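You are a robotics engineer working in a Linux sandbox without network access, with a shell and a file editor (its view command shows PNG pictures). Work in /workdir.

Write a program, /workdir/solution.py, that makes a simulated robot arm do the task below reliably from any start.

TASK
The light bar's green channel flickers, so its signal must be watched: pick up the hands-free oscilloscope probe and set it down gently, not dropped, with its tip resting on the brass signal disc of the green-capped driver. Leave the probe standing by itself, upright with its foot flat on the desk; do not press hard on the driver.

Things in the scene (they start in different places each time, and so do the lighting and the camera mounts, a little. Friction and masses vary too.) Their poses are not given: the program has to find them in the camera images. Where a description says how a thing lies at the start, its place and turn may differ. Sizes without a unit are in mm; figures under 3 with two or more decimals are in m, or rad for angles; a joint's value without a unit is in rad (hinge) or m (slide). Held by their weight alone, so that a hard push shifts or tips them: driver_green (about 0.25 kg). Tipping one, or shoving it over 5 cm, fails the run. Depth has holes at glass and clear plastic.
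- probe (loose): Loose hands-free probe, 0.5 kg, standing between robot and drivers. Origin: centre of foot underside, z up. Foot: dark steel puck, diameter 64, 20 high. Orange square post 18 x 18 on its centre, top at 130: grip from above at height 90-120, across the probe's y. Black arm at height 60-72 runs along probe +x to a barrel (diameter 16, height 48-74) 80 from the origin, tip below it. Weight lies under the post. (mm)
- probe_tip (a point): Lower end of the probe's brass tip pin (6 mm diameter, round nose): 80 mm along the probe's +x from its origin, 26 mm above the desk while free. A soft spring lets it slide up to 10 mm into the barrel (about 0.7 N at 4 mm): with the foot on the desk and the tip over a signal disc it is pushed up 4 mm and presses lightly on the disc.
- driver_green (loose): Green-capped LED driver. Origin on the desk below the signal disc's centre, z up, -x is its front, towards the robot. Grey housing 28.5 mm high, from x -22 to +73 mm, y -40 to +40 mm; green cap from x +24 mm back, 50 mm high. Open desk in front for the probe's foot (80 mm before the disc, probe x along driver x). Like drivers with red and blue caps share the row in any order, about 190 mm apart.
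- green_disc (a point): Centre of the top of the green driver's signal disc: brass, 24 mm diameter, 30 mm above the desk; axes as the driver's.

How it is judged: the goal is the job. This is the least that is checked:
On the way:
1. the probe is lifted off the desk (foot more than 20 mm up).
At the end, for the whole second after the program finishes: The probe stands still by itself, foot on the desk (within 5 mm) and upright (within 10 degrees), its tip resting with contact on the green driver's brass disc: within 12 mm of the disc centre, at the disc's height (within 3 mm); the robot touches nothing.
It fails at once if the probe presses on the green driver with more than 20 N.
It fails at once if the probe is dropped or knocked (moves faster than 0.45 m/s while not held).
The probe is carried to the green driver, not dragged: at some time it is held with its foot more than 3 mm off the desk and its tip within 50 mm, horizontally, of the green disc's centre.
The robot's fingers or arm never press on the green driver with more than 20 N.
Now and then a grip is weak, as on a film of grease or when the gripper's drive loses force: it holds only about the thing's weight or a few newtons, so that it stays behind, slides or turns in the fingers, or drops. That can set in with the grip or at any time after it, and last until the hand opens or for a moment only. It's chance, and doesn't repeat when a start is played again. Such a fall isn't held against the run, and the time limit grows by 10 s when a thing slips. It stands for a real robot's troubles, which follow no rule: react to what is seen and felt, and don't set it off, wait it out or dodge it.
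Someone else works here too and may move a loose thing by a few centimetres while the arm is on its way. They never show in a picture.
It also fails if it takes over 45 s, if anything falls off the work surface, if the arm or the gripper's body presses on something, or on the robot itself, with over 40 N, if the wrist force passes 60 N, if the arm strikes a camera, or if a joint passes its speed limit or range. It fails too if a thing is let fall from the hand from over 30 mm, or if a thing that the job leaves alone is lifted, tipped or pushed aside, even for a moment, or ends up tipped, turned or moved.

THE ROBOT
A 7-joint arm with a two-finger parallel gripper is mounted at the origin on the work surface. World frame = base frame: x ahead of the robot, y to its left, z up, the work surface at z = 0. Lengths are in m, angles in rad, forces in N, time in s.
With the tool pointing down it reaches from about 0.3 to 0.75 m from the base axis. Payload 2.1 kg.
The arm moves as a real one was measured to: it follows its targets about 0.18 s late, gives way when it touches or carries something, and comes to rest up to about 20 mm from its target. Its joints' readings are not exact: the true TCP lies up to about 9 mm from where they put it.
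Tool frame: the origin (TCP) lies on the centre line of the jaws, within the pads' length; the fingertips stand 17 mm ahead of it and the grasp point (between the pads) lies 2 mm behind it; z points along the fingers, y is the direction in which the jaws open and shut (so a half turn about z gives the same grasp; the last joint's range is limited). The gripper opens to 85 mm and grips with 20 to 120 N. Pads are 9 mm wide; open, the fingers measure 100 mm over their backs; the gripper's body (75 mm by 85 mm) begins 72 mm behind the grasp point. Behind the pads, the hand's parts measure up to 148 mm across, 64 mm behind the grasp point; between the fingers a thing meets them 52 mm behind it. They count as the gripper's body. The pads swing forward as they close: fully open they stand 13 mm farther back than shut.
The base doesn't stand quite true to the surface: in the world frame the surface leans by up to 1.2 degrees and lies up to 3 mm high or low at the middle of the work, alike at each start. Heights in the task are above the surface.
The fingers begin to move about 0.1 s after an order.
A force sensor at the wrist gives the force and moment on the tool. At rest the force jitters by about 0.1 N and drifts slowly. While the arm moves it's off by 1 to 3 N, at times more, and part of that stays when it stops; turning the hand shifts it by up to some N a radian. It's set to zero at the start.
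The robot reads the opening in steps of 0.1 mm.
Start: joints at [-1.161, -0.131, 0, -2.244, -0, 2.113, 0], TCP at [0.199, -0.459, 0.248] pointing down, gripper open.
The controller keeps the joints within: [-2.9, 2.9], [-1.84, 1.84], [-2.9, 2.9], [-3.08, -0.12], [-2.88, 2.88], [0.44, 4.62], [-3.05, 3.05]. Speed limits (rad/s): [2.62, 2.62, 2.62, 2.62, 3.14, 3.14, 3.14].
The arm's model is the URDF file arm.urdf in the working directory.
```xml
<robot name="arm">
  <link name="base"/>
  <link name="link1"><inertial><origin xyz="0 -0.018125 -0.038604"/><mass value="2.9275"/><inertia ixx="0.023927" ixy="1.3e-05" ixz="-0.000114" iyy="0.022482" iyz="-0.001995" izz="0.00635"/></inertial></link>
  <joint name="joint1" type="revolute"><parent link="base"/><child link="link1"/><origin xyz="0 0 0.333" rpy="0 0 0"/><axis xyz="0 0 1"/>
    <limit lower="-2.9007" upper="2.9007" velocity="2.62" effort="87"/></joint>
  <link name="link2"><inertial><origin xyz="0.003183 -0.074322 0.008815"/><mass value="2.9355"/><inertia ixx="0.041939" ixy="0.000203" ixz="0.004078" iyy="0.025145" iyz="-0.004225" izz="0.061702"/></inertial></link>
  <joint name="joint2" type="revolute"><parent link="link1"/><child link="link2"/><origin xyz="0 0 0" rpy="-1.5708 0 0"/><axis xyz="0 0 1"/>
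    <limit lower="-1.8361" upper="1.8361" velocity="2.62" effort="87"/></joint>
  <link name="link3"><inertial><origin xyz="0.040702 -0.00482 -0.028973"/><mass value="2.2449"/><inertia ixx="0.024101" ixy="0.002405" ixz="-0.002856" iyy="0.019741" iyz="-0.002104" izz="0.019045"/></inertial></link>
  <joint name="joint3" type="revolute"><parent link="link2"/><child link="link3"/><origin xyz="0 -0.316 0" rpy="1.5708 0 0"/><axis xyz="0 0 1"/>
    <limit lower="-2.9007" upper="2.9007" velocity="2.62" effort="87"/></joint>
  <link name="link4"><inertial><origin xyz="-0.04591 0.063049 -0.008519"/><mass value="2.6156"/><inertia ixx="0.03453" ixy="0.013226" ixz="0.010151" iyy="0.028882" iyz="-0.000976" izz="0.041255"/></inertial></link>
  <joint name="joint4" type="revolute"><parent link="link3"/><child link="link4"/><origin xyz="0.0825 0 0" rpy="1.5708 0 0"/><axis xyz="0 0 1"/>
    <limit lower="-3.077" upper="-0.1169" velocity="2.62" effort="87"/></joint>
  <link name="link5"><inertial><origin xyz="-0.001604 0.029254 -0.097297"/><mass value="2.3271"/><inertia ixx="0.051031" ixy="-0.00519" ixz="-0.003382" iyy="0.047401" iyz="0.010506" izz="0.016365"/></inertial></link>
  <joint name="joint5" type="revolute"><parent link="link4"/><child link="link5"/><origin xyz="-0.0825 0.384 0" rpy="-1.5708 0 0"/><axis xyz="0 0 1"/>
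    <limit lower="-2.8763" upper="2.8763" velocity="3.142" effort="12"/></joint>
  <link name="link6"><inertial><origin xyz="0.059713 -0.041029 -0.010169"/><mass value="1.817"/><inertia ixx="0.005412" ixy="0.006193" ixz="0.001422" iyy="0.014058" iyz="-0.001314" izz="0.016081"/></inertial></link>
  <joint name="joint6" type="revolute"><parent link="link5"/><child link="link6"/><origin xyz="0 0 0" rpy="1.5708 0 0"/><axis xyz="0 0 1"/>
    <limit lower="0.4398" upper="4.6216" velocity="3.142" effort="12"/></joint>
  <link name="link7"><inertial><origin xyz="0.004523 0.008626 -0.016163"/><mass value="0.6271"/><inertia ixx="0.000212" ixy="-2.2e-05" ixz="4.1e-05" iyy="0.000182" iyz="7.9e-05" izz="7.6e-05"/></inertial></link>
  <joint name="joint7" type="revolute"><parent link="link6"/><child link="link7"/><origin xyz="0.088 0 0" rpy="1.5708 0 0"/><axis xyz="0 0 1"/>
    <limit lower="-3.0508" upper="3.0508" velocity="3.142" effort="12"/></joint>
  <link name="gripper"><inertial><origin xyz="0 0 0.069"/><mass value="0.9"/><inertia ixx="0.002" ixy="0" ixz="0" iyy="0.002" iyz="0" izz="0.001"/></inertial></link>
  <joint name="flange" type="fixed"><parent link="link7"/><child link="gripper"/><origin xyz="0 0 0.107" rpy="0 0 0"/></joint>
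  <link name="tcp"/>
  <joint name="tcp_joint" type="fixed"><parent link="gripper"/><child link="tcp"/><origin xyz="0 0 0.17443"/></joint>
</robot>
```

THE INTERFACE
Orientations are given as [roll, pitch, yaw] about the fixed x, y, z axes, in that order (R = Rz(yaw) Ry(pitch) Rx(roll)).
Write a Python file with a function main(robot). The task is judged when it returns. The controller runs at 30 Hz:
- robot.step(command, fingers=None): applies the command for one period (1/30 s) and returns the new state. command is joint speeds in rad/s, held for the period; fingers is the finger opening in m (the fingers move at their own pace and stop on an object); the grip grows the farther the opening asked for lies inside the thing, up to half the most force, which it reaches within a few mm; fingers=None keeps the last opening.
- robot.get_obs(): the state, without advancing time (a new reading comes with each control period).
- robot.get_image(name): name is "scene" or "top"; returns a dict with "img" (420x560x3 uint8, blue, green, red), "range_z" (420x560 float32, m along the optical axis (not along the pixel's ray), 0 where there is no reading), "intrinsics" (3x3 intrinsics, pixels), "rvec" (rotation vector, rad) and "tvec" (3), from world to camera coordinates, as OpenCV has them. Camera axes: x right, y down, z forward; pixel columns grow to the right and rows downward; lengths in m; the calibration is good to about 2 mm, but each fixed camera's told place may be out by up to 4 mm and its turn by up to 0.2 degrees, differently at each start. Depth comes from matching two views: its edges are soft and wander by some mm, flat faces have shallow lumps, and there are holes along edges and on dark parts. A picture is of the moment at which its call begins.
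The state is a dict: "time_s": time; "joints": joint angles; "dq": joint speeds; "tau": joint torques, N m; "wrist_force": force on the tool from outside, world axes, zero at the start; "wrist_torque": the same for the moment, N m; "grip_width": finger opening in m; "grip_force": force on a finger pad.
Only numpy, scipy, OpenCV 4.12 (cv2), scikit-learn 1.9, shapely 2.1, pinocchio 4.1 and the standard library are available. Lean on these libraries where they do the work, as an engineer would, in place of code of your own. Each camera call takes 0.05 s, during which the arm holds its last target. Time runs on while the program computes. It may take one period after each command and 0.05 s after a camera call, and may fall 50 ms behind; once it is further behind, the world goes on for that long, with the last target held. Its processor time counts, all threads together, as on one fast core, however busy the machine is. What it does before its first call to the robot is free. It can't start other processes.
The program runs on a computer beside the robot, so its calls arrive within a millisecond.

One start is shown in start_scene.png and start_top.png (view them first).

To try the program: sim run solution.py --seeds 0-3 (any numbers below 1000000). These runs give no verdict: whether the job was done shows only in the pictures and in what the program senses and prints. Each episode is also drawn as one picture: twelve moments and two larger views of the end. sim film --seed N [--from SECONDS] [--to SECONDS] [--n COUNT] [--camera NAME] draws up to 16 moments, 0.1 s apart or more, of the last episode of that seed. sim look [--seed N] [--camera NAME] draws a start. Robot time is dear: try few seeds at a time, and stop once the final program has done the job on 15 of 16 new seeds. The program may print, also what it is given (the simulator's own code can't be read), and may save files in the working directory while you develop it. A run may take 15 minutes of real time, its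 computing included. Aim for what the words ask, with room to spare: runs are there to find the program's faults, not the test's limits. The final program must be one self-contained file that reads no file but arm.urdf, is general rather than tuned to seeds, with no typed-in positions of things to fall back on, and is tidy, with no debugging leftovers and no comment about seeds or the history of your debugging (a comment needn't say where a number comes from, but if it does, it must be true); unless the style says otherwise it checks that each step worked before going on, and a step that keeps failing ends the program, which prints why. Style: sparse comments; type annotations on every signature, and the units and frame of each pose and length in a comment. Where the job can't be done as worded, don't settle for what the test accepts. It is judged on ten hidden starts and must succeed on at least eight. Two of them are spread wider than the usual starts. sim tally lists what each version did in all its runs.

View /workdir/start_scene.png

View /workdir/start_top.png

```bash
cd /workdir; ls -la; sim --help; nproc
```

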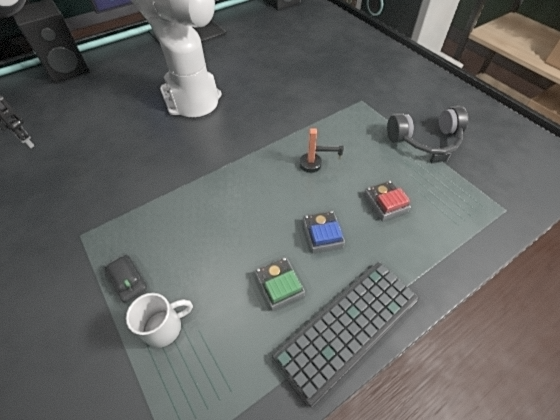

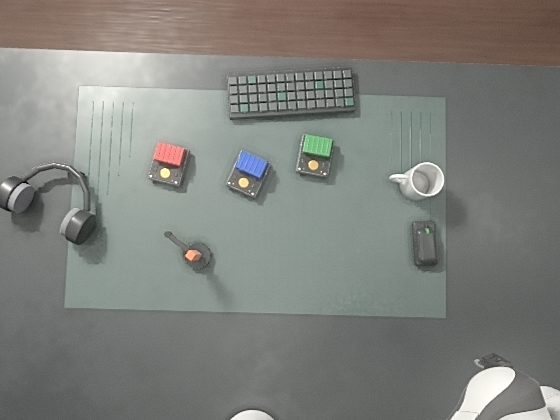

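```text
total 620
drwxr-xr-x  3 agent agent   4096 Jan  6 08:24 .
drwxr-xr-x 23 root  root    4096 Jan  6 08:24 ..
-rw-r--r--  1 agent agent   3549 Jan  1  1970 arm.urdf
drwxr-xr-x  2 agent agent   4096 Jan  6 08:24 pics
-rw-r--r--  1 agent agent 330186 Jan  1  1970 start_scene.png
-rw-r--r--  1 agent agent 286647 Jan  1  1970 start_top.png
usage: sim [-h] {run,look,film,tally} ...

positional arguments:
  {run,look,film,tally}

options:
  -h, --help            show this help message and exit
4
```

```bash
cd /workdir; sim run --help; sim look --help; sim film --help; mkdir -p dev; cat > dev/grab.py <<'E'
import numpy as np, pickle, time, os, glob
def main(robot):
    o=robot.get_obs()
    d={'obs':o,'top':[robot.get_image('top') for _ in range(3)],'scene':[robot.get_image('scene') for _ in range(3)]}
    n=int(time.time()*1000)%100000000
    pickle.dump(d,open(f'/workdir/dev/g_{n}.pkl','wb'))
    print(n,o); print({k:v for k,v in d['top'][0].items() if k not in('img','range_z')});print({k:v for k,v in d['scene'][0].items() if k not in('img','range_z')})
E
sim run dev/grab.py --seeds 0-5; ls dev pics
```

```text
usage: sim run [-h] [--seeds SEEDS] [--film] program

positional arguments:
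  program

options:
  -h, --help     show this help message and exit
  --seeds SEEDS
  --film
usage: sim look [-h] [--seed SEED] [--camera CAMERA]

options:
  -h, --help       show this help message and exit
  --seed SEED
  --camera CAMERA
usage: sim film [-h] [--seed SEED] [--from START] [--to STOP] [--n N]
                [--camera CAMERA]

options:
  -h, --help       show this help message and exit
  --seed SEED
  --from START
  --to STOP
  --n N
  --camera CAMERA
seed 0: ran (1.6 s)
  peaks (forces smoothed over 0.04 s; joint_speed as a share of its limit): {'wrist_N': 0.06, 'joint_speed': 0.0}
  printed:
    23869708 {'time_s': 0.0, 'joints': array([-1.16102048e+00, -1.29598121e-01,  5.18012532e-05, -2.24491364e+00,
           -1.34218146e-07,  2.11234424e+00,  5.11229100e-05]), 'dq': array([-6.72259481e-04, -5.73705924e-04, -5.74407080e-04, -6.63529667e-04,
            6.73142593e-06,  1.10167955e-03,  8.44856277e-05]), 'tau': array([ -0.27200038, -27.0026228 ,  -0.40031999,  23.37806607,
             0.67090741,   2.46228111,   0.0372853 ]), 'wrist_force': array([0., 0., 0.]), 'wrist_torque': array([-0.00317701, -0.00205501, -0.00477873]), 'grip_force': 0.0, 'grip_width': 0.085407}
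    {'intrinsics': array([[476.49709286,   0.        , 271.27891169],
           [  0.        , 476.49709286, 214.70605774],
           [  0.        ,   0.        ,   1.        ]]), 'rvec': array([ 2.16895584, -2.18142548,  0.10921072]), 'tvec': array([-0.02782568,  0.54747721,  1.13755107])}
    {'intrinsics': array([[346.82146357,   0.        , 284.3024299 ],
           [  0.        , 346.82146357, 208.13570701],
           [  0.        ,   0.        ,   1.        ]]), 'rvec': array([ 2.25493771,  1.22175931, -0.38508299]), 'tvec': array([-0.2786941 , -0.34701253,  1.17142249])}
seed 1: ran (1.6 s)
  peaks (forces smoothed over 0.04 s; joint_speed as a share of its limit): {'wrist_N': 0.06, 'joint_speed': 0.0}
  printed:
    23869440 {'time_s': 0.0, 'joints': array([-1.16098770e+00, -1.29568076e-01,  6.08118856e-06, -2.24494627e+00,
            9.12683133e-06,  2.11243095e+00, -1.36768670e-05]), 'dq': array([-5.71711917e-04, -3.18351112e-04,  7.37431176e-04, -6.86952100e-05,
            9.30421324e-05,  5.79759192e-04,  2.81476633e-04]), 'tau': array([ -0.26846067, -26.976284  ,  -0.38765796,  23.40941947,
             0.69436968,   2.47239705,   0.03687291]), 'wrist_force': array([0., 0., 0.]), 'wrist_torque': array([ 0.0047157 , -0.01078929,  0.00319212]), 'grip_force': 0.0, 'grip_width': 0.085407}
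    {'intrinsics': array([[476.49709286,   0.        , 271.27891169],
           [  0.        , 476.49709286, 214.70605774],
           [  0.        ,   0.        ,   1.        ]]), 'rvec': array([ 2.14684864, -2.1904853 ,  0.11612013]), 'tvec': array([-0.00769359,  0.54555284,  1.15628566])}
    {'intrinsics': array([[346.82146357,   0.        , 284.3024299 ],
           [  0.        , 346.82146357, 208.13570701],
           [  0.        ,   0.        ,   1.        ]]), 'rvec': array([ 2.23813721,  1.15482198, -0.38516484]), 'tvec': array([-0.30544429, -0.32208357,  1.15679227])}
seed 2: ran (1.6 s)
  peaks (forces smoothed over 0.04 s; joint_speed as a share of its limit): {'wrist_N': 0.06, 'joint_speed': 0.0}
  printed:
    23870150 {'time_s': 0.0, 'joints': array([-1.16094357e+00, -1.29566954e-01,  2.71664679e-05, -2.24491669e+00,
           -2.65412676e-05,  2.11245725e+00,  8.17164200e-06]), 'dq': array([ 4.43956033e-04, -4.40106584e-05,  4.07104421e-04, -1.16480504e-03,
            8.16125287e-06,  2.28918556e-04,  6.89314320e-05]), 'tau': array([-2.72475547e-01, -2.70004600e+01, -4.27023392e-01,  2.33777788e+01,
            6.78123206e-01,  2.46406869e+00,  8.79572237e-03]), 'wrist_force': array([0., 0., 0.]), 'wrist_torque': array([ 0.00118763,  0.00619595, -0.00337455]), 'grip_force': 0.0, 'grip_width': 0.085407}
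    {'intrinsics': array([[476.49709286,   0.        , 271.27891169],
           [  0.        , 476.49709286, 214.70605774],
           [  0.        ,   0.        ,   1.        ]]), 'rvec': array([ 2.20152621, -2.16648619,  0.13967177]), 'tvec': array([-0.03867345,  0.54847242,  1.16101882])}
    {'intrinsics': array([[346.82146357,   0.        , 284.3024299 ],
           [  0.        , 346.82146357, 208.13570701],
           [  0.        ,   0.        ,   1.        ]]), 'rvec': array([ 2.25328657,  1.23576951, -0.41057504]), 'tvec': array([-0.2662168 , -0.36530402,  1.17654319])}
seed 3: ran (1.6 s)
  peaks (forces smoothed over 0.04 s; joint_speed as a share of its limit): {'wrist_N': 0.06, 'joint_speed': 0.0}
  printed:
    23869795 {'time_s': 0.0, 'joints': array([-1.16097537e+00, -1.29572852e-01, -5.57789835e-06, -2.24492042e+00,
            5.32504853e-05,  2.11241368e+00,  1.85093391e-05]), 'dq': array([ 8.50430708e-05,  9.16935877e-05, -1.40647916e-04, -1.00471223e-03,
           -3.24962951e-04, -3.60528610e-04, -2.07357096e-05]), 'tau': array([ -0.24573479, -26.98921245,  -0.41327219,  23.35372479,
             0.67743845,   2.47935639,   0.04236993]), 'wrist_force': array([0., 0., 0.]), 'wrist_torque': array([-0.0031385 , -0.00436308, -0.00667191]), 'grip_force': 0.0, 'grip_width': 0.085407}
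    {'intrinsics': array([[476.49709286,   0.        , 271.27891169],
           [  0.        , 476.49709286, 214.70605774],
           [  0.        ,   0.        ,   1.        ]]), 'rvec': array([ 2.20734963, -2.1567497 ,  0.06797206]), 'tvec': array([-0.01582615,  0.52763211,  1.17776308])}
    {'intrinsics': array([[346.82146357,   0.        , 284.3024299 ],
           [  0.        , 346.82146357, 208.13570701],
           [  0.        ,   0.        ,   1.        ]]), 'rvec': array([ 2.25005255,  1.21802312, -0.39712661]), 'tvec': array([-0.27358329, -0.36054385,  1.17993694])}
seed 4: ran (1.6 s)
  peaks (forces smoothed over 0.04 s; joint_speed as a share of its limit): {'wrist_N': 0.06, 'joint_speed': 0.0}
  printed:
    23873323 {'time_s': 0.0, 'joints': array([-1.16097997e+00, -1.29566696e-01,  1.79088532e-05, -2.24489413e+00,
            1.59655389e-05,  2.11241144e+00, -5.26335827e-05]), 'dq': array([-1.83470241e-04, -5.94278466e-04, -3.20622635e-04, -5.01366165e-04,
           -6.12508836e-05, -7.98971354e-05, -2.25184853e-05]), 'tau': array([-2.63023409e-01, -2.70217762e+01, -4.22897246e-01,  2.33826090e+01,
            6.65456596e-01,  2.49874319e+00,  2.41515010e-03]), 'wrist_force': array([0., 0., 0.]), 'wrist_torque': array([ 0.01239252, -0.00890083,  0.01330815]), 'grip_force': 0.0, 'grip_width': 0.085407}
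    {'intrinsics': array([[476.49709286,   0.        , 271.27891169],
           [  0.        , 476.49709286, 214.70605774],
           [  0.        ,   0.        ,   1.        ]]), 'rvec': array([ 2.17388361, -2.14606406,  0.1036234 ]), 'tvec': array([-0.0191321 ,  0.55014821,  1.15892619])}
    {'intrinsics': array([[346.82146357,   0.        , 284.3024299 ],
           [  0.        , 346.82146357, 208.13570701],
           [  0.        ,   0.        ,   1.        ]]), 'rvec': array([ 2.22136332,  1.21711868, -0.4197536 ]), 'tvec': array([-0.28094962, -0.31743003,  1.18094179])}
seed 5: ran (1.6 s)
  peaks (forces smoothed over 0.04 s; joint_speed as a share of its limit): {'wrist_N': 0.06, 'joint_speed': 0.0}
  printed:
    23873096 {'time_s': 0.0, 'joints': array([-1.16097290e+00, -1.29601458e-01,  9.38433031e-06, -2.24497042e+00,
            2.21933629e-05,  2.11237025e+00, -6.25630955e-05]), 'dq': array([-3.21922088e-04, -8.98440864e-04,  2.04134568e-04, -6.74248394e-04,
           -2.18815953e-05, -8.09373077e-04, -4.21174651e-04]), 'tau': array([ -0.25203756, -27.0281734 ,  -0.39875731,  23.3416012 ,
             0.6607037 ,   2.45752749,   0.04803377]), 'wrist_force': array([0., 0., 0.]), 'wrist_torque': array([-0.00104731,  0.00280332,  0.00449375]), 'grip_force': 0.0, 'grip_width': 0.085407}
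    {'intrinsics': array([[476.49709286,   0.        , 271.27891169],
           [  0.        , 476.49709286, 214.70605774],
           [  0.        ,   0.        ,   1.        ]]), 'rvec': array([ 2.16973237, -2.20068904,  0.12092674]), 'tvec': array([-0.01977211,  0.53650487,  1.15467896])}
    {'intrinsics': array([[346.82146357,   0.        , 284.3024299 ],
           [  0.        , 346.82146357, 208.13570701],
           [  0.        ,   0.        ,   1.        ]]), 'rvec': array([ 2.24837223,  1.20235158, -0.37337796]), 'tvec': array([-0.29187096, -0.35013988,  1.16694651])}
6 run
dev:
g_23869440.pkl
g_23869708.pkl
g_23869795.pkl
g_23870150.pkl
g_23873096.pkl
g_23873323.pkl
grab.py

pics:
```

```bash
cd /workdir/dev; i=0; for f in 23869708 23869440 23870150 23869795 23873323 23873096; do mv g_$f.pkl s$i.pkl; i=$((i+1)); done
cat > v.py <<'E'
import pickle,numpy as np,cv2
D=[pickle.load(open(f's{i}.pkl','rb')) for i in range(6)]
for c in('top','scene'):
    cv2.imwrite(f'{c}.png',np.vstack([np.hstack([D[i+3*j][c][0]['img'] for i in range(3)]) for j in range(2)]))
def cloud(f):
    K=f['intrinsics'];R=cv2.Rodrigues(f['rvec'])[0];z=f['range_z']
    v,u=np.indices(z.shape)
    p=np.stack([(u-K[0,2])/K[0,0]*z,(v-K[1,2])/K[1,1]*z,z],-1)
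    return (p-f['tvec'])@R
rows=[]
for c,(x0,y0) in(('top',(140,120)),('scene',(230,115))):
    f=D[0][c][0];P=cloud(f)
    print(-cv2.Rodrigues(f['rvec'])[0].T@f['tvec'], np.std((f['range_z']-D[0][c][1]['range_z'])[(f['range_z']>0)&(D[0][c][1]['range_z']>0)]),np.std(f['img'].astype(float)-D[0][c][1]['img']))
    h=cv2.applyColorMap(np.clip((P[...,2]+.01)/.15*255,0,255).astype(np.uint8),cv2.COLORMAP_TURBO);h[f['range_z']==0]=0
    rows.append(np.hstack([cv2.resize(a[y0:y0+200,x0:x0+210],None,fx=4,fy=4,interpolation=cv2.INTER_NEAREST) for a in(f['img'],h)]))
cv2.imwrite('z.png',np.vstack(rows))
E
python3 v.py
```

View /workdir/dev/top.png

View /workdir/dev/scene.png

View /workdir/dev/z.png

```text
[ 0.43688727 -0.02450258  1.18450713] 0.005081283 2.6161560056819493
[ 0.95718362 -0.29919092  0.75140074] 0.004754062 3.4871785674383893
```

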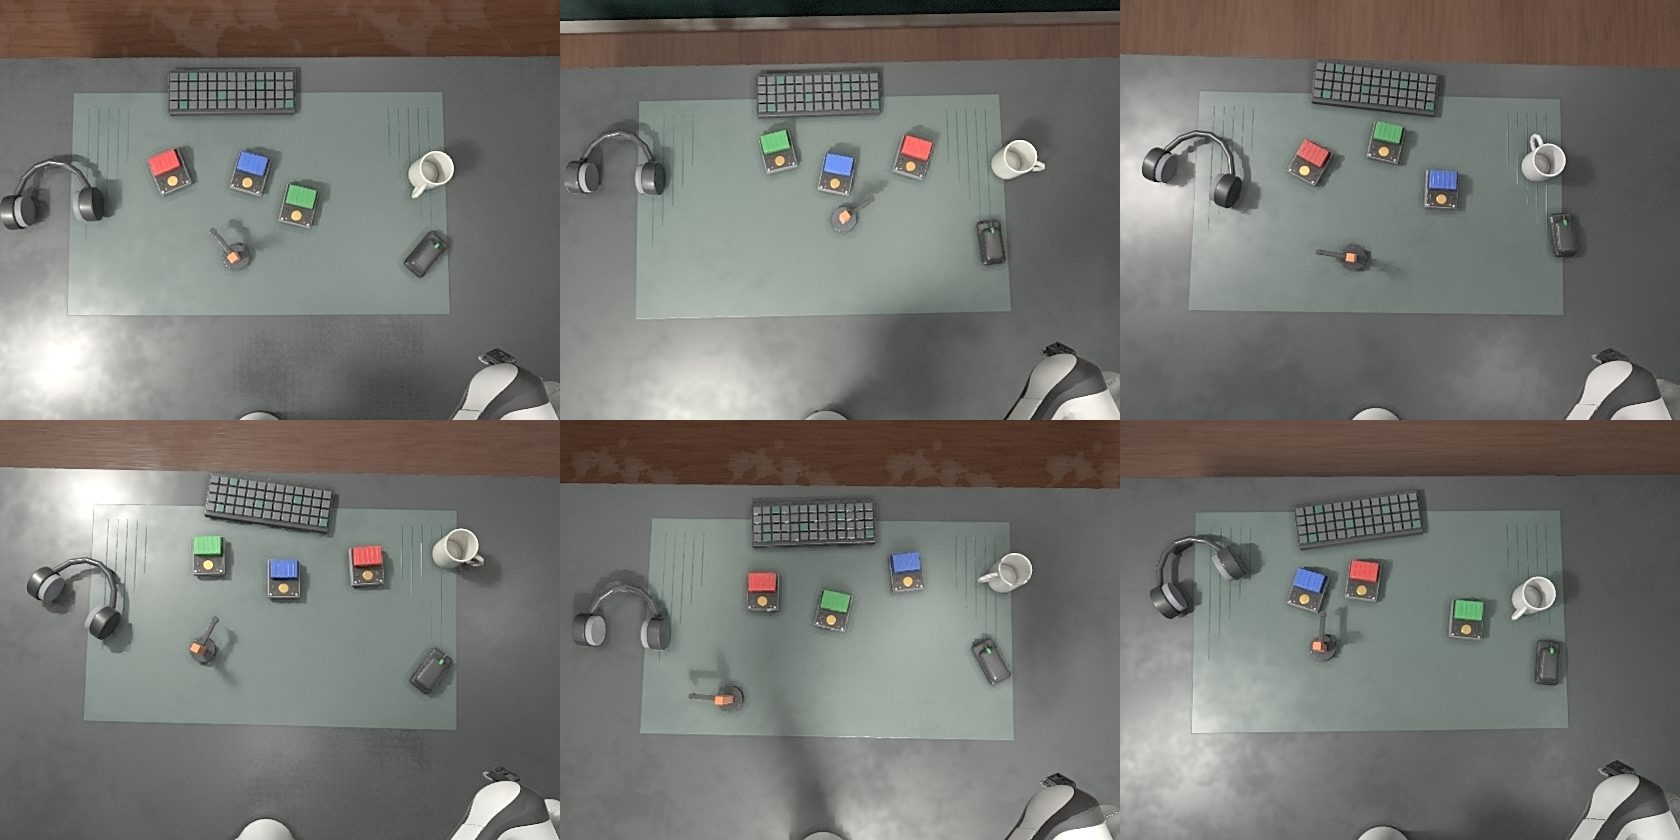

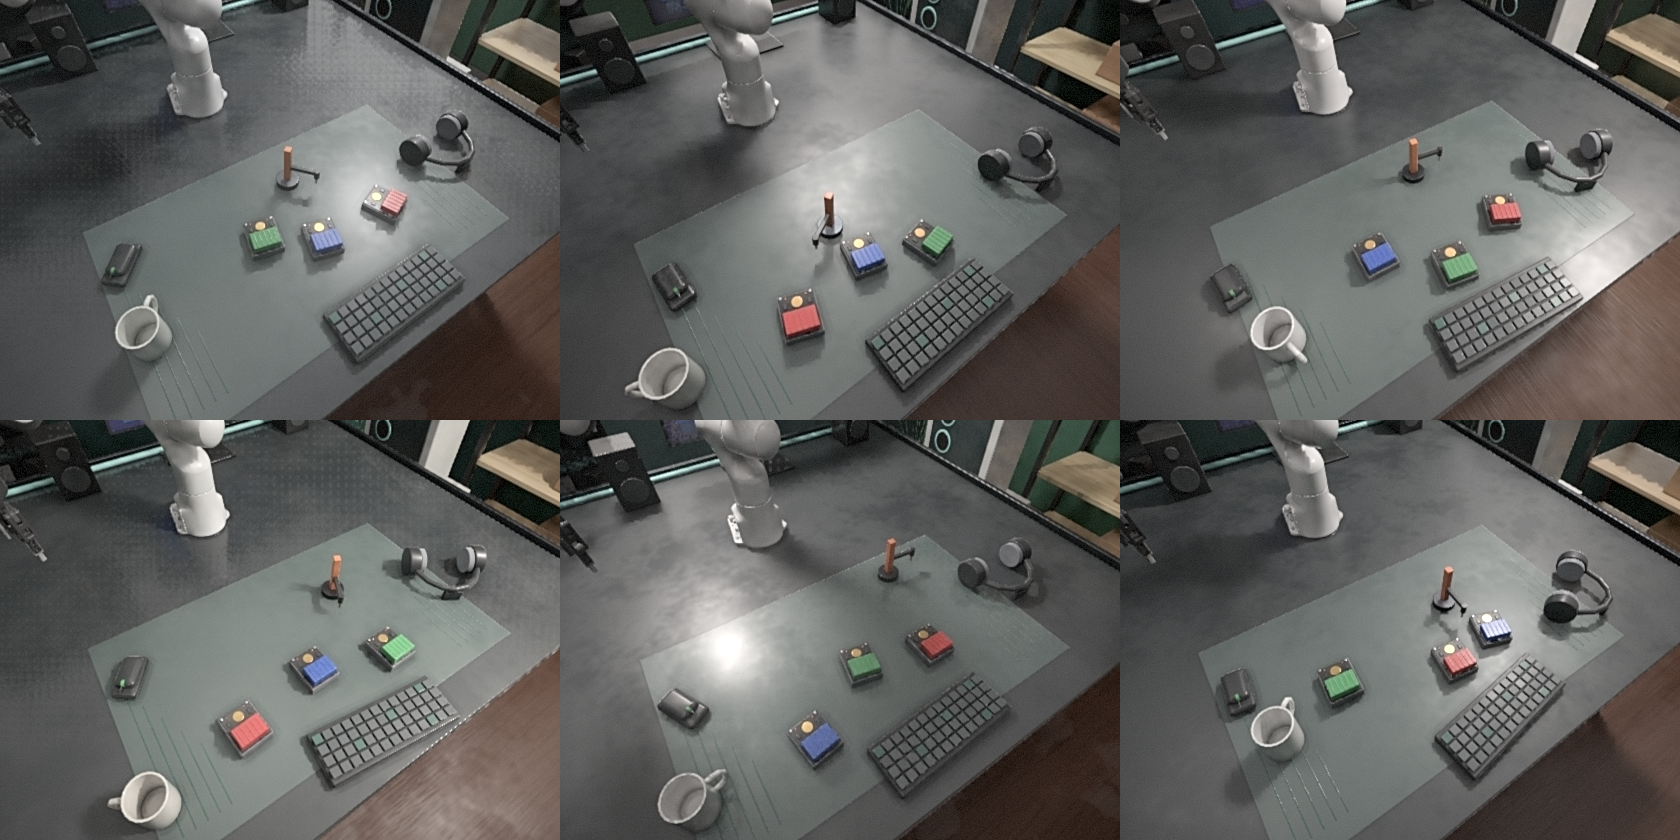

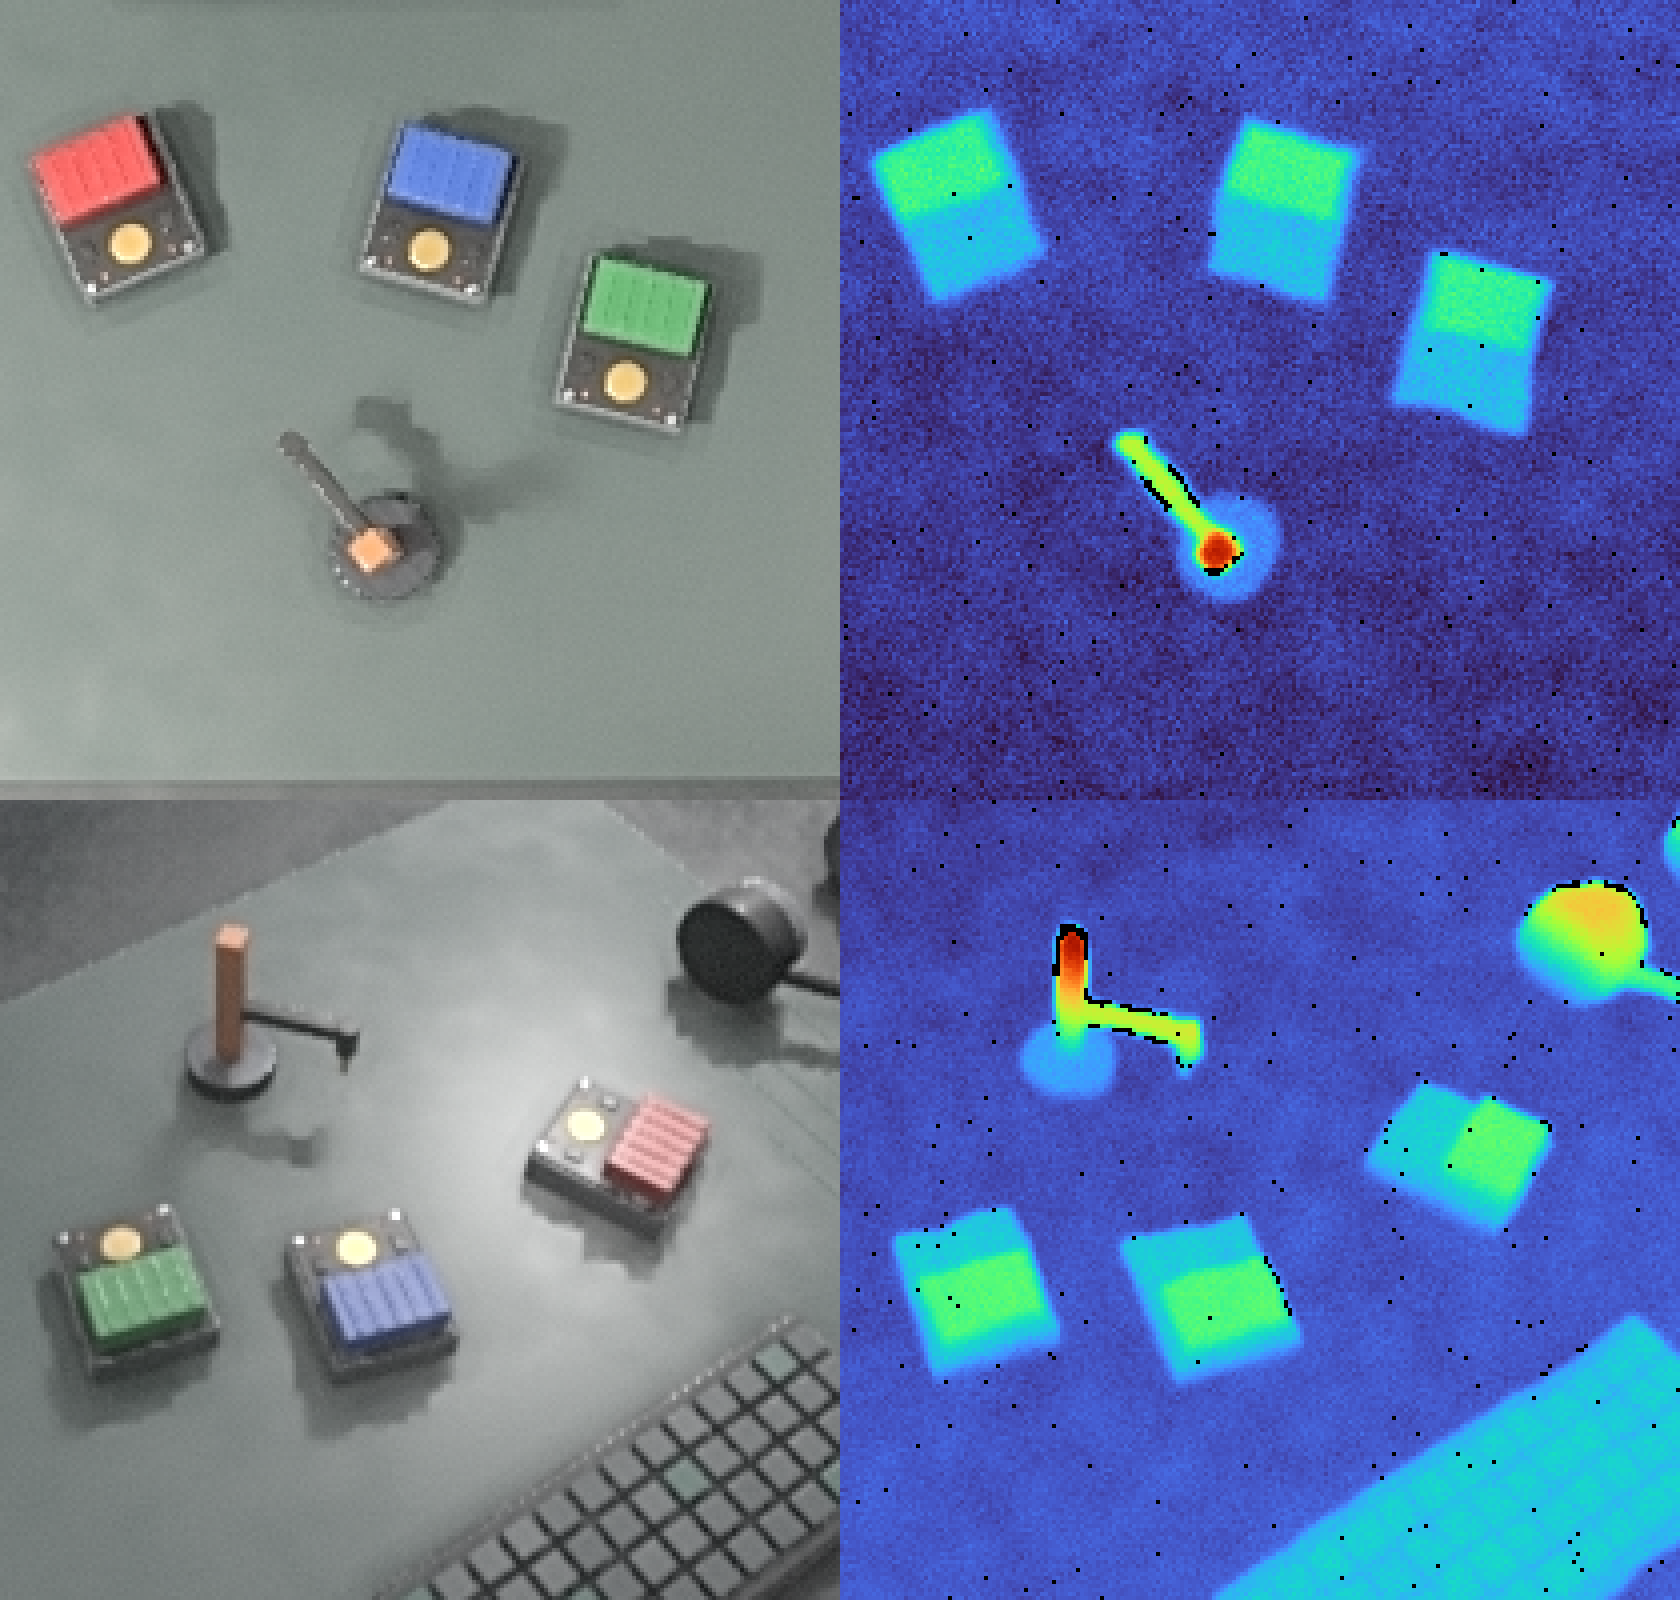

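```bash
cd /workdir/dev; cat > per.py <<'E'
import pickle,numpy as np,cv2,time
from scipy.optimize import least_squares
def cloud(f):
    K=f['intrinsics'];R=cv2.Rodrigues(f['rvec'])[0];z=f['range_z']
    v,u=np.indices(z.shape)
    p=np.stack([(u-K[0,2])/K[0,0]*z,(v-K[1,2])/K[1,1]*z,z],-1)
    P=(p-f['tvec'])@R; P[z==0]=np.nan
    return P
def plane(P):
    p=P[::3,::3].reshape(-1,3);p=p[(p[:,0]>.25)&(p[:,0]<.75)&(abs(p[:,1])<.4)&(abs(p[:,2])<.03)]
    A=np.c_[p[:,0]-.5,p[:,1],np.ones(len(p))];m=np.ones(len(p),bool)
    for t in(.01,.006,.004,.004):
        c=np.linalg.lstsq(A[m],p[m,2],rcond=None)[0];m=abs(A@c-p[:,2])<t
    return c,np.std((A@c-p[:,2])[m])
if __name__=='__main__':
  np.set_printoptions(precision=4,suppress=True)
  T=[]
  for i in range(6):
    d=pickle.load(open(f's{i}.pkl','rb'))
    for c in('top','scene'):
        for f in d[c]:
            P=cloud(f);pl,s=plane(P);h=P[...,2]-(pl[0]*(P[...,0]-.5)+pl[1]*P[...,1]+pl[2])
            b,g,r=f['img'].astype(float).transpose(2,0,1)
            W=(P[...,0]>.2)&(P[...,0]<.8)&(abs(P[...,1])<.45)
            G=W&(g-np.maximum(r,b)>20)&(h>.043)&(h<.06)
            O=W&(r-b>40)&(r>g)&(h>.11)
            rect=cv2.minAreaRect((P[G][:,:2]*1000).astype(np.float32))
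            print(i,c,pl,round(s,4),'cap',np.mean(P[G][:,:2],0),np.median(h[G]).round(4),np.round(rect[1]),'post',np.median(P[O][:,:2],0),h[O].max().round(4),np.median(f['img'][O],0),np.median(f['img'][G],0))
E
python3 per.py
cat > mv.py <<'E'
import numpy as np,pinocchio as pin,pickle,cv2,time,sys
sys.path.insert(0,'/workdir/dev')
from per import *
M=pin.buildModelFromUrdf('/workdir/arm.urdf');D=M.createData();F=M.getFrameId('tcp')
def fk(q):
    pin.framesForwardKinematics(M,D,q);return D.oMf[F].copy()
def ik(p,R,q):
    q=q.copy()
    for _ in range(8):
        T=fk(q);e=np.r_[p-T.translation,pin.log3(R@T.rotation.T)]
        J=pin.computeFrameJacobian(M,D,q,F,pin.LOCAL_WORLD_ALIGNED)
        k=[0,1,3,4,5,6];q[k]+=np.linalg.solve(J[:,k],e)
    return q
def main(robot):
    o=robot.get_obs();log=[];ims=[]
    f=robot.get_image('top');ims.append(('top',f,o));ims.append(('scene',robot.get_image('scene'),o))
    P=cloud(f);pl,s=plane(P);h=P[...,2]-(pl[0]*(P[...,0]-.5)+pl[1]*P[...,1]+pl[2]);b,g,r=f['img'].astype(float).transpose(2,0,1)
    O=(P[...,0]>.2)&(r-b>40)&(r>g)&(h>.11)&(h<.15);c=np.median(P[O],0)
    qt=o['joints'].copy();T=fk(qt);cur=np.r_[T.translation,pin.rpy.matrixToRpy(T.rotation)[2]];print(cur,c)
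    def go(p,dur,hold):
        nonlocal qt,cur,o
        n=int(dur*30)
        for i in range(n+int(hold*30)):
            s=min(1,(i+1)/n);s=s**3*(10-15*s+6*s*s);x=cur+(p-cur)*s
            q=ik(x[:3],pin.rpy.rpyToMatrix(np.pi,0,x[3]),qt)
            o=robot.step((q-qt)*30);qt=q;log.append((o,qt,x))
        cur=p
    def snap():
        for n in('scene','scene','top'):ims.append((n,robot.get_image(n),o))
    go(np.r_[c[:2],.22,0],2.5,1);snap()
    go(np.r_[c[:2],.17,0],.8,1);snap()
    go(np.r_[c[:2],.17,1.2],1.2,1);snap()
    go(np.r_[c[:2],.17,-.6],1.6,1);snap()
    for k in range(4): go(cur+[.002,0,0,0],.2,.6)
    for k in range(4): go(cur+[0,.002,0,0],.2,.6)
    for k in range(4): go(cur+[0,0,.002,0],.2,.6)
    go(np.r_[.55,-.2,.17,0],2,1);snap()
    go(np.r_[.55,.2,.17,0],2,1);snap()
    pickle.dump((log,ims),open(f'/workdir/dev/m_{int(c[1]*1000)}.pkl','wb'))
E
cd ..; sim run dev/mv.py --seeds 0; ls dev pics
```

```text
0 top [ 0.0122 -0.0012 -0.0013] 0.0019 cap [ 0.5928 -0.1003] 0.0467 [59. 41.] post [0.4421 0.0529] 0.1312 [138. 188. 252.] [125. 189. 115.]
0 top [ 0.0132 -0.0017 -0.0013] 0.002 cap [ 0.5907 -0.1006] 0.0464 [61. 43.] post [0.4443 0.0548] 0.1312 [140.  188.5 254. ] [125. 189. 115.]
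0 top [ 0.013  -0.0019 -0.0013] 0.002 cap [ 0.591  -0.1021] 0.0466 [56. 40.] post [0.4443 0.0548] 0.1315 [140. 189. 253.] [124. 189. 114.]
0 scene [ 0.0092 -0.0004  0.0031] 0.0015 cap [ 0.587  -0.1056] 0.0476 [65. 44.] post [0.4426 0.0518] 0.1298 [ 75.  92. 128.] [130. 166. 124.]
0 scene [ 0.0093 -0.0005  0.003 ] 0.0015 cap [ 0.5874 -0.1056] 0.0474 [64. 44.] post [0.4438 0.0508] 0.1301 [ 90.5 107.  141.5] [130. 166. 124.]
0 scene [ 0.0095 -0.0005  0.003 ] 0.0015 cap [ 0.5869 -0.1055] 0.0476 [62. 45.] post [0.4432 0.0516] 0.1296 [ 86. 104. 142.] [130. 166. 125.]
1 top [ 0.0123  0.0011 -0.0023] 0.002 cap [0.7311 0.1179] 0.0472 [43. 61.] post [ 0.5336 -0.0494] 0.1323 [146. 191. 253.] [131. 202. 120.]
1 top [ 0.0127  0.0002 -0.0024] 0.002 cap [0.7306 0.1188] 0.0462 [42. 60.] post [ 0.5337 -0.0496] 0.1314 [144.5 191.  253.5] [130. 202. 120.]
1 top [ 0.0125  0.0005 -0.0022] 0.002 cap [0.7304 0.1213] 0.0467 [45. 62.] post [ 0.5335 -0.0497] 0.1347 [148.5 190.  253. ] [130. 202. 120.]
1 scene [ 0.0134 -0.0008 -0.0035] 0.0015 cap [0.7364 0.1092] 0.0466 [44. 65.] post [ 0.5422 -0.0584] 0.1307 [129. 144. 183.] [124. 165. 119.]
1 scene [ 0.0133 -0.0008 -0.0034] 0.0015 cap [0.7365 0.1086] 0.0467 [43. 64.] post [ 0.5423 -0.0581] 0.1316 [142. 156. 192.] [125. 165. 119.]
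1 scene [ 0.0136 -0.0006 -0.0035] 0.0015 cap [0.7373 0.1097] 0.0464 [42. 63.] post [ 0.541  -0.0578] 0.1297 [135.5 151.5 191. ] [124. 164. 118.]
2 top [ 0.0161 -0.0026 -0.0021] 0.002 cap [ 0.7549 -0.0162] 0.047 [63. 42.] post [0.4416 0.0625] 0.1325 [129. 173. 249.] [113.5 169.  104. ]
2 top [ 0.0165 -0.003  -0.0021] 0.002 cap [ 0.754  -0.0175] 0.0476 [63. 41.] post [0.4416 0.0625] 0.1312 [129.5 172.5 249. ] [114. 169. 105.]
2 top [ 0.0159 -0.003  -0.0021] 0.002 cap [ 0.7533 -0.0176] 0.0475 [59. 43.] post [0.4416 0.0626] 0.1312 [128. 172. 248.] [113. 168. 104.]
2 scene [ 0.014   0.0007 -0.0044] 0.0015 cap [ 0.7507 -0.0171] 0.0471 [64. 44.] post [0.4404 0.0659] 0.131 [ 86.  108.5 151. ] [131. 173. 126.]
2 scene [ 0.0139  0.0008 -0.0043] 0.0016 cap [ 0.7504 -0.0173] 0.0468 [63. 43.] post [0.4417 0.0649] 0.1311 [ 83.  103.5 146.5] [131. 173. 126.]
2 scene [ 0.014   0.0007 -0.0044] 0.0015 cap [ 0.7497 -0.0178] 0.0467 [60. 45.] post [0.4413 0.0663] 0.1308 [ 88. 111. 150.] [130. 173. 126.]
3 top [ 0.0133 -0.0047  0.0021] 0.002 cap [0.7448 0.159 ] 0.0474 [41. 67.] post [0.4856 0.166 ] 0.1321 [140. 186. 255.] [154. 218. 146.]
3 top [ 0.0123 -0.0041  0.0021] 0.002 cap [0.7442 0.1588] 0.0473 [39. 68.] post [0.486 0.164] 0.1331 [136.5 184.  253.5] [154. 218. 145.]
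3 top [ 0.0133 -0.0051  0.0019] 0.002 cap [0.7438 0.1609] 0.0472 [41. 65.] post [0.4858 0.1657] 0.1332 [138.5 186.  255. ] [154. 218. 145.]
3 scene [ 0.0139 -0.0046 -0.0043] 0.0015 cap [0.7467 0.1612] 0.0473 [43. 66.] post [0.4909 0.1675] 0.129 [ 98.5 125.5 182. ] [154.  211.  146.5]
3 scene [ 0.0143 -0.0044 -0.0043] 0.0015 cap [0.7458 0.1613] 0.0473 [44. 69.] post [0.4902 0.1691] 0.13 [106.5 130.  185. ] [154. 211. 147.]
3 scene [ 0.0146 -0.0041 -0.0043] 0.0015 cap [0.747 0.161] 0.0465 [43. 67.] post [0.4896 0.1684] 0.1303 [100. 128. 184.] [154. 210. 146.]
4 top [ 0.0111 -0.0032 -0.0085] 0.002 cap [ 0.6328 -0.0202] 0.0466 [62. 40.] post [0.3901 0.2378] 0.1325 [122.5 171.  248.5] [112. 169. 104.]
4 top [ 0.0113 -0.0035 -0.0085] 0.002 cap [ 0.6337 -0.0188] 0.0482 [59. 43.] post [0.3888 0.2398] 0.133 [127.5 172.  250. ] [112. 169. 104.]
4 top [ 0.0119 -0.0031 -0.0086] 0.002 cap [ 0.6339 -0.0182] 0.0474 [64. 43.] post [0.3898 0.2398] 0.1332 [128. 172. 250.] [113. 168. 104.]
4 scene [ 0.0109 -0.0015  0.0016] 0.0015 cap [ 0.6369 -0.0215] 0.0466 [62. 44.] post [0.3912 0.2366] 0.1299 [ 79.  95. 139.] [104. 138. 100.]
4 scene [ 0.0113 -0.0018  0.0015] 0.0015 cap [ 0.6372 -0.0213] 0.0471 [62. 43.] post [0.3927 0.237 ] 0.1287 [ 75.  93. 139.] [105. 138. 101.]
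4 scene [ 0.0112 -0.0016  0.0015] 0.0015 cap [ 0.6374 -0.0221] 0.0468 [62. 44.] post [0.3926 0.2361] 0.131 [ 75.  91. 138.] [104. 138. 100.]
5 top [ 0.0132 -0.0025 -0.0036] 0.002 cap [ 0.5939 -0.2188] 0.0472 [68. 43.] post [0.5022 0.1402] 0.1305 [131. 169. 250.] [118. 179. 103.]
5 top [ 0.0129 -0.0025 -0.0036] 0.002 cap [ 0.5936 -0.2183] 0.0468 [68. 43.] post [0.5029 0.1392] 0.1325 [130.  167.  240.5] [117. 179. 103.]
5 top [ 0.013  -0.0017 -0.0036] 0.002 cap [ 0.5942 -0.2186] 0.0479 [64. 42.] post [0.5038 0.1399] 0.1319 [128. 169. 251.] [117. 179. 103.]
5 scene [ 0.0114 -0.0043 -0.0019] 0.0015 cap [ 0.5979 -0.2197] 0.0476 [64. 45.] post [0.5086 0.1385] 0.1329 [ 88. 107. 158.] [124. 168. 116.]
5 scene [ 0.0115 -0.0044 -0.002 ] 0.0015 cap [ 0.598  -0.2198] 0.0474 [64. 43.] post [0.5084 0.1364] 0.1324 [ 76.  94. 140.] [124. 167. 116.]
5 scene [ 0.0114 -0.0041 -0.0019] 0.0015 cap [ 0.5986 -0.2204] 0.0473 [64. 44.] post [0.5088 0.1374] 0.1307 [ 55.  73. 119.] [123. 167. 115.]
seed 0: ran (28.0 s)
  peaks (forces smoothed over 0.04 s; joint_speed as a share of its limit): {'wrist_N': 1.12, 'joint_speed': 0.65}
  printed:
    [ 0.19896299 -0.45798186  0.24697562 -1.16101923] [0.44212333 0.05287493 0.12175152]
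seed 0 drawn, picture: /workdir/pics/film_7_0.png
1 run
dev:
grab.py
m_52.pkl
mv.py
per.py
s0.pkl
s1.pkl
s2.pkl
s3.pkl
s4.pkl
s5.pkl
scene.png
top.png
v.py
z.png

pics:
film_7_0.png
```

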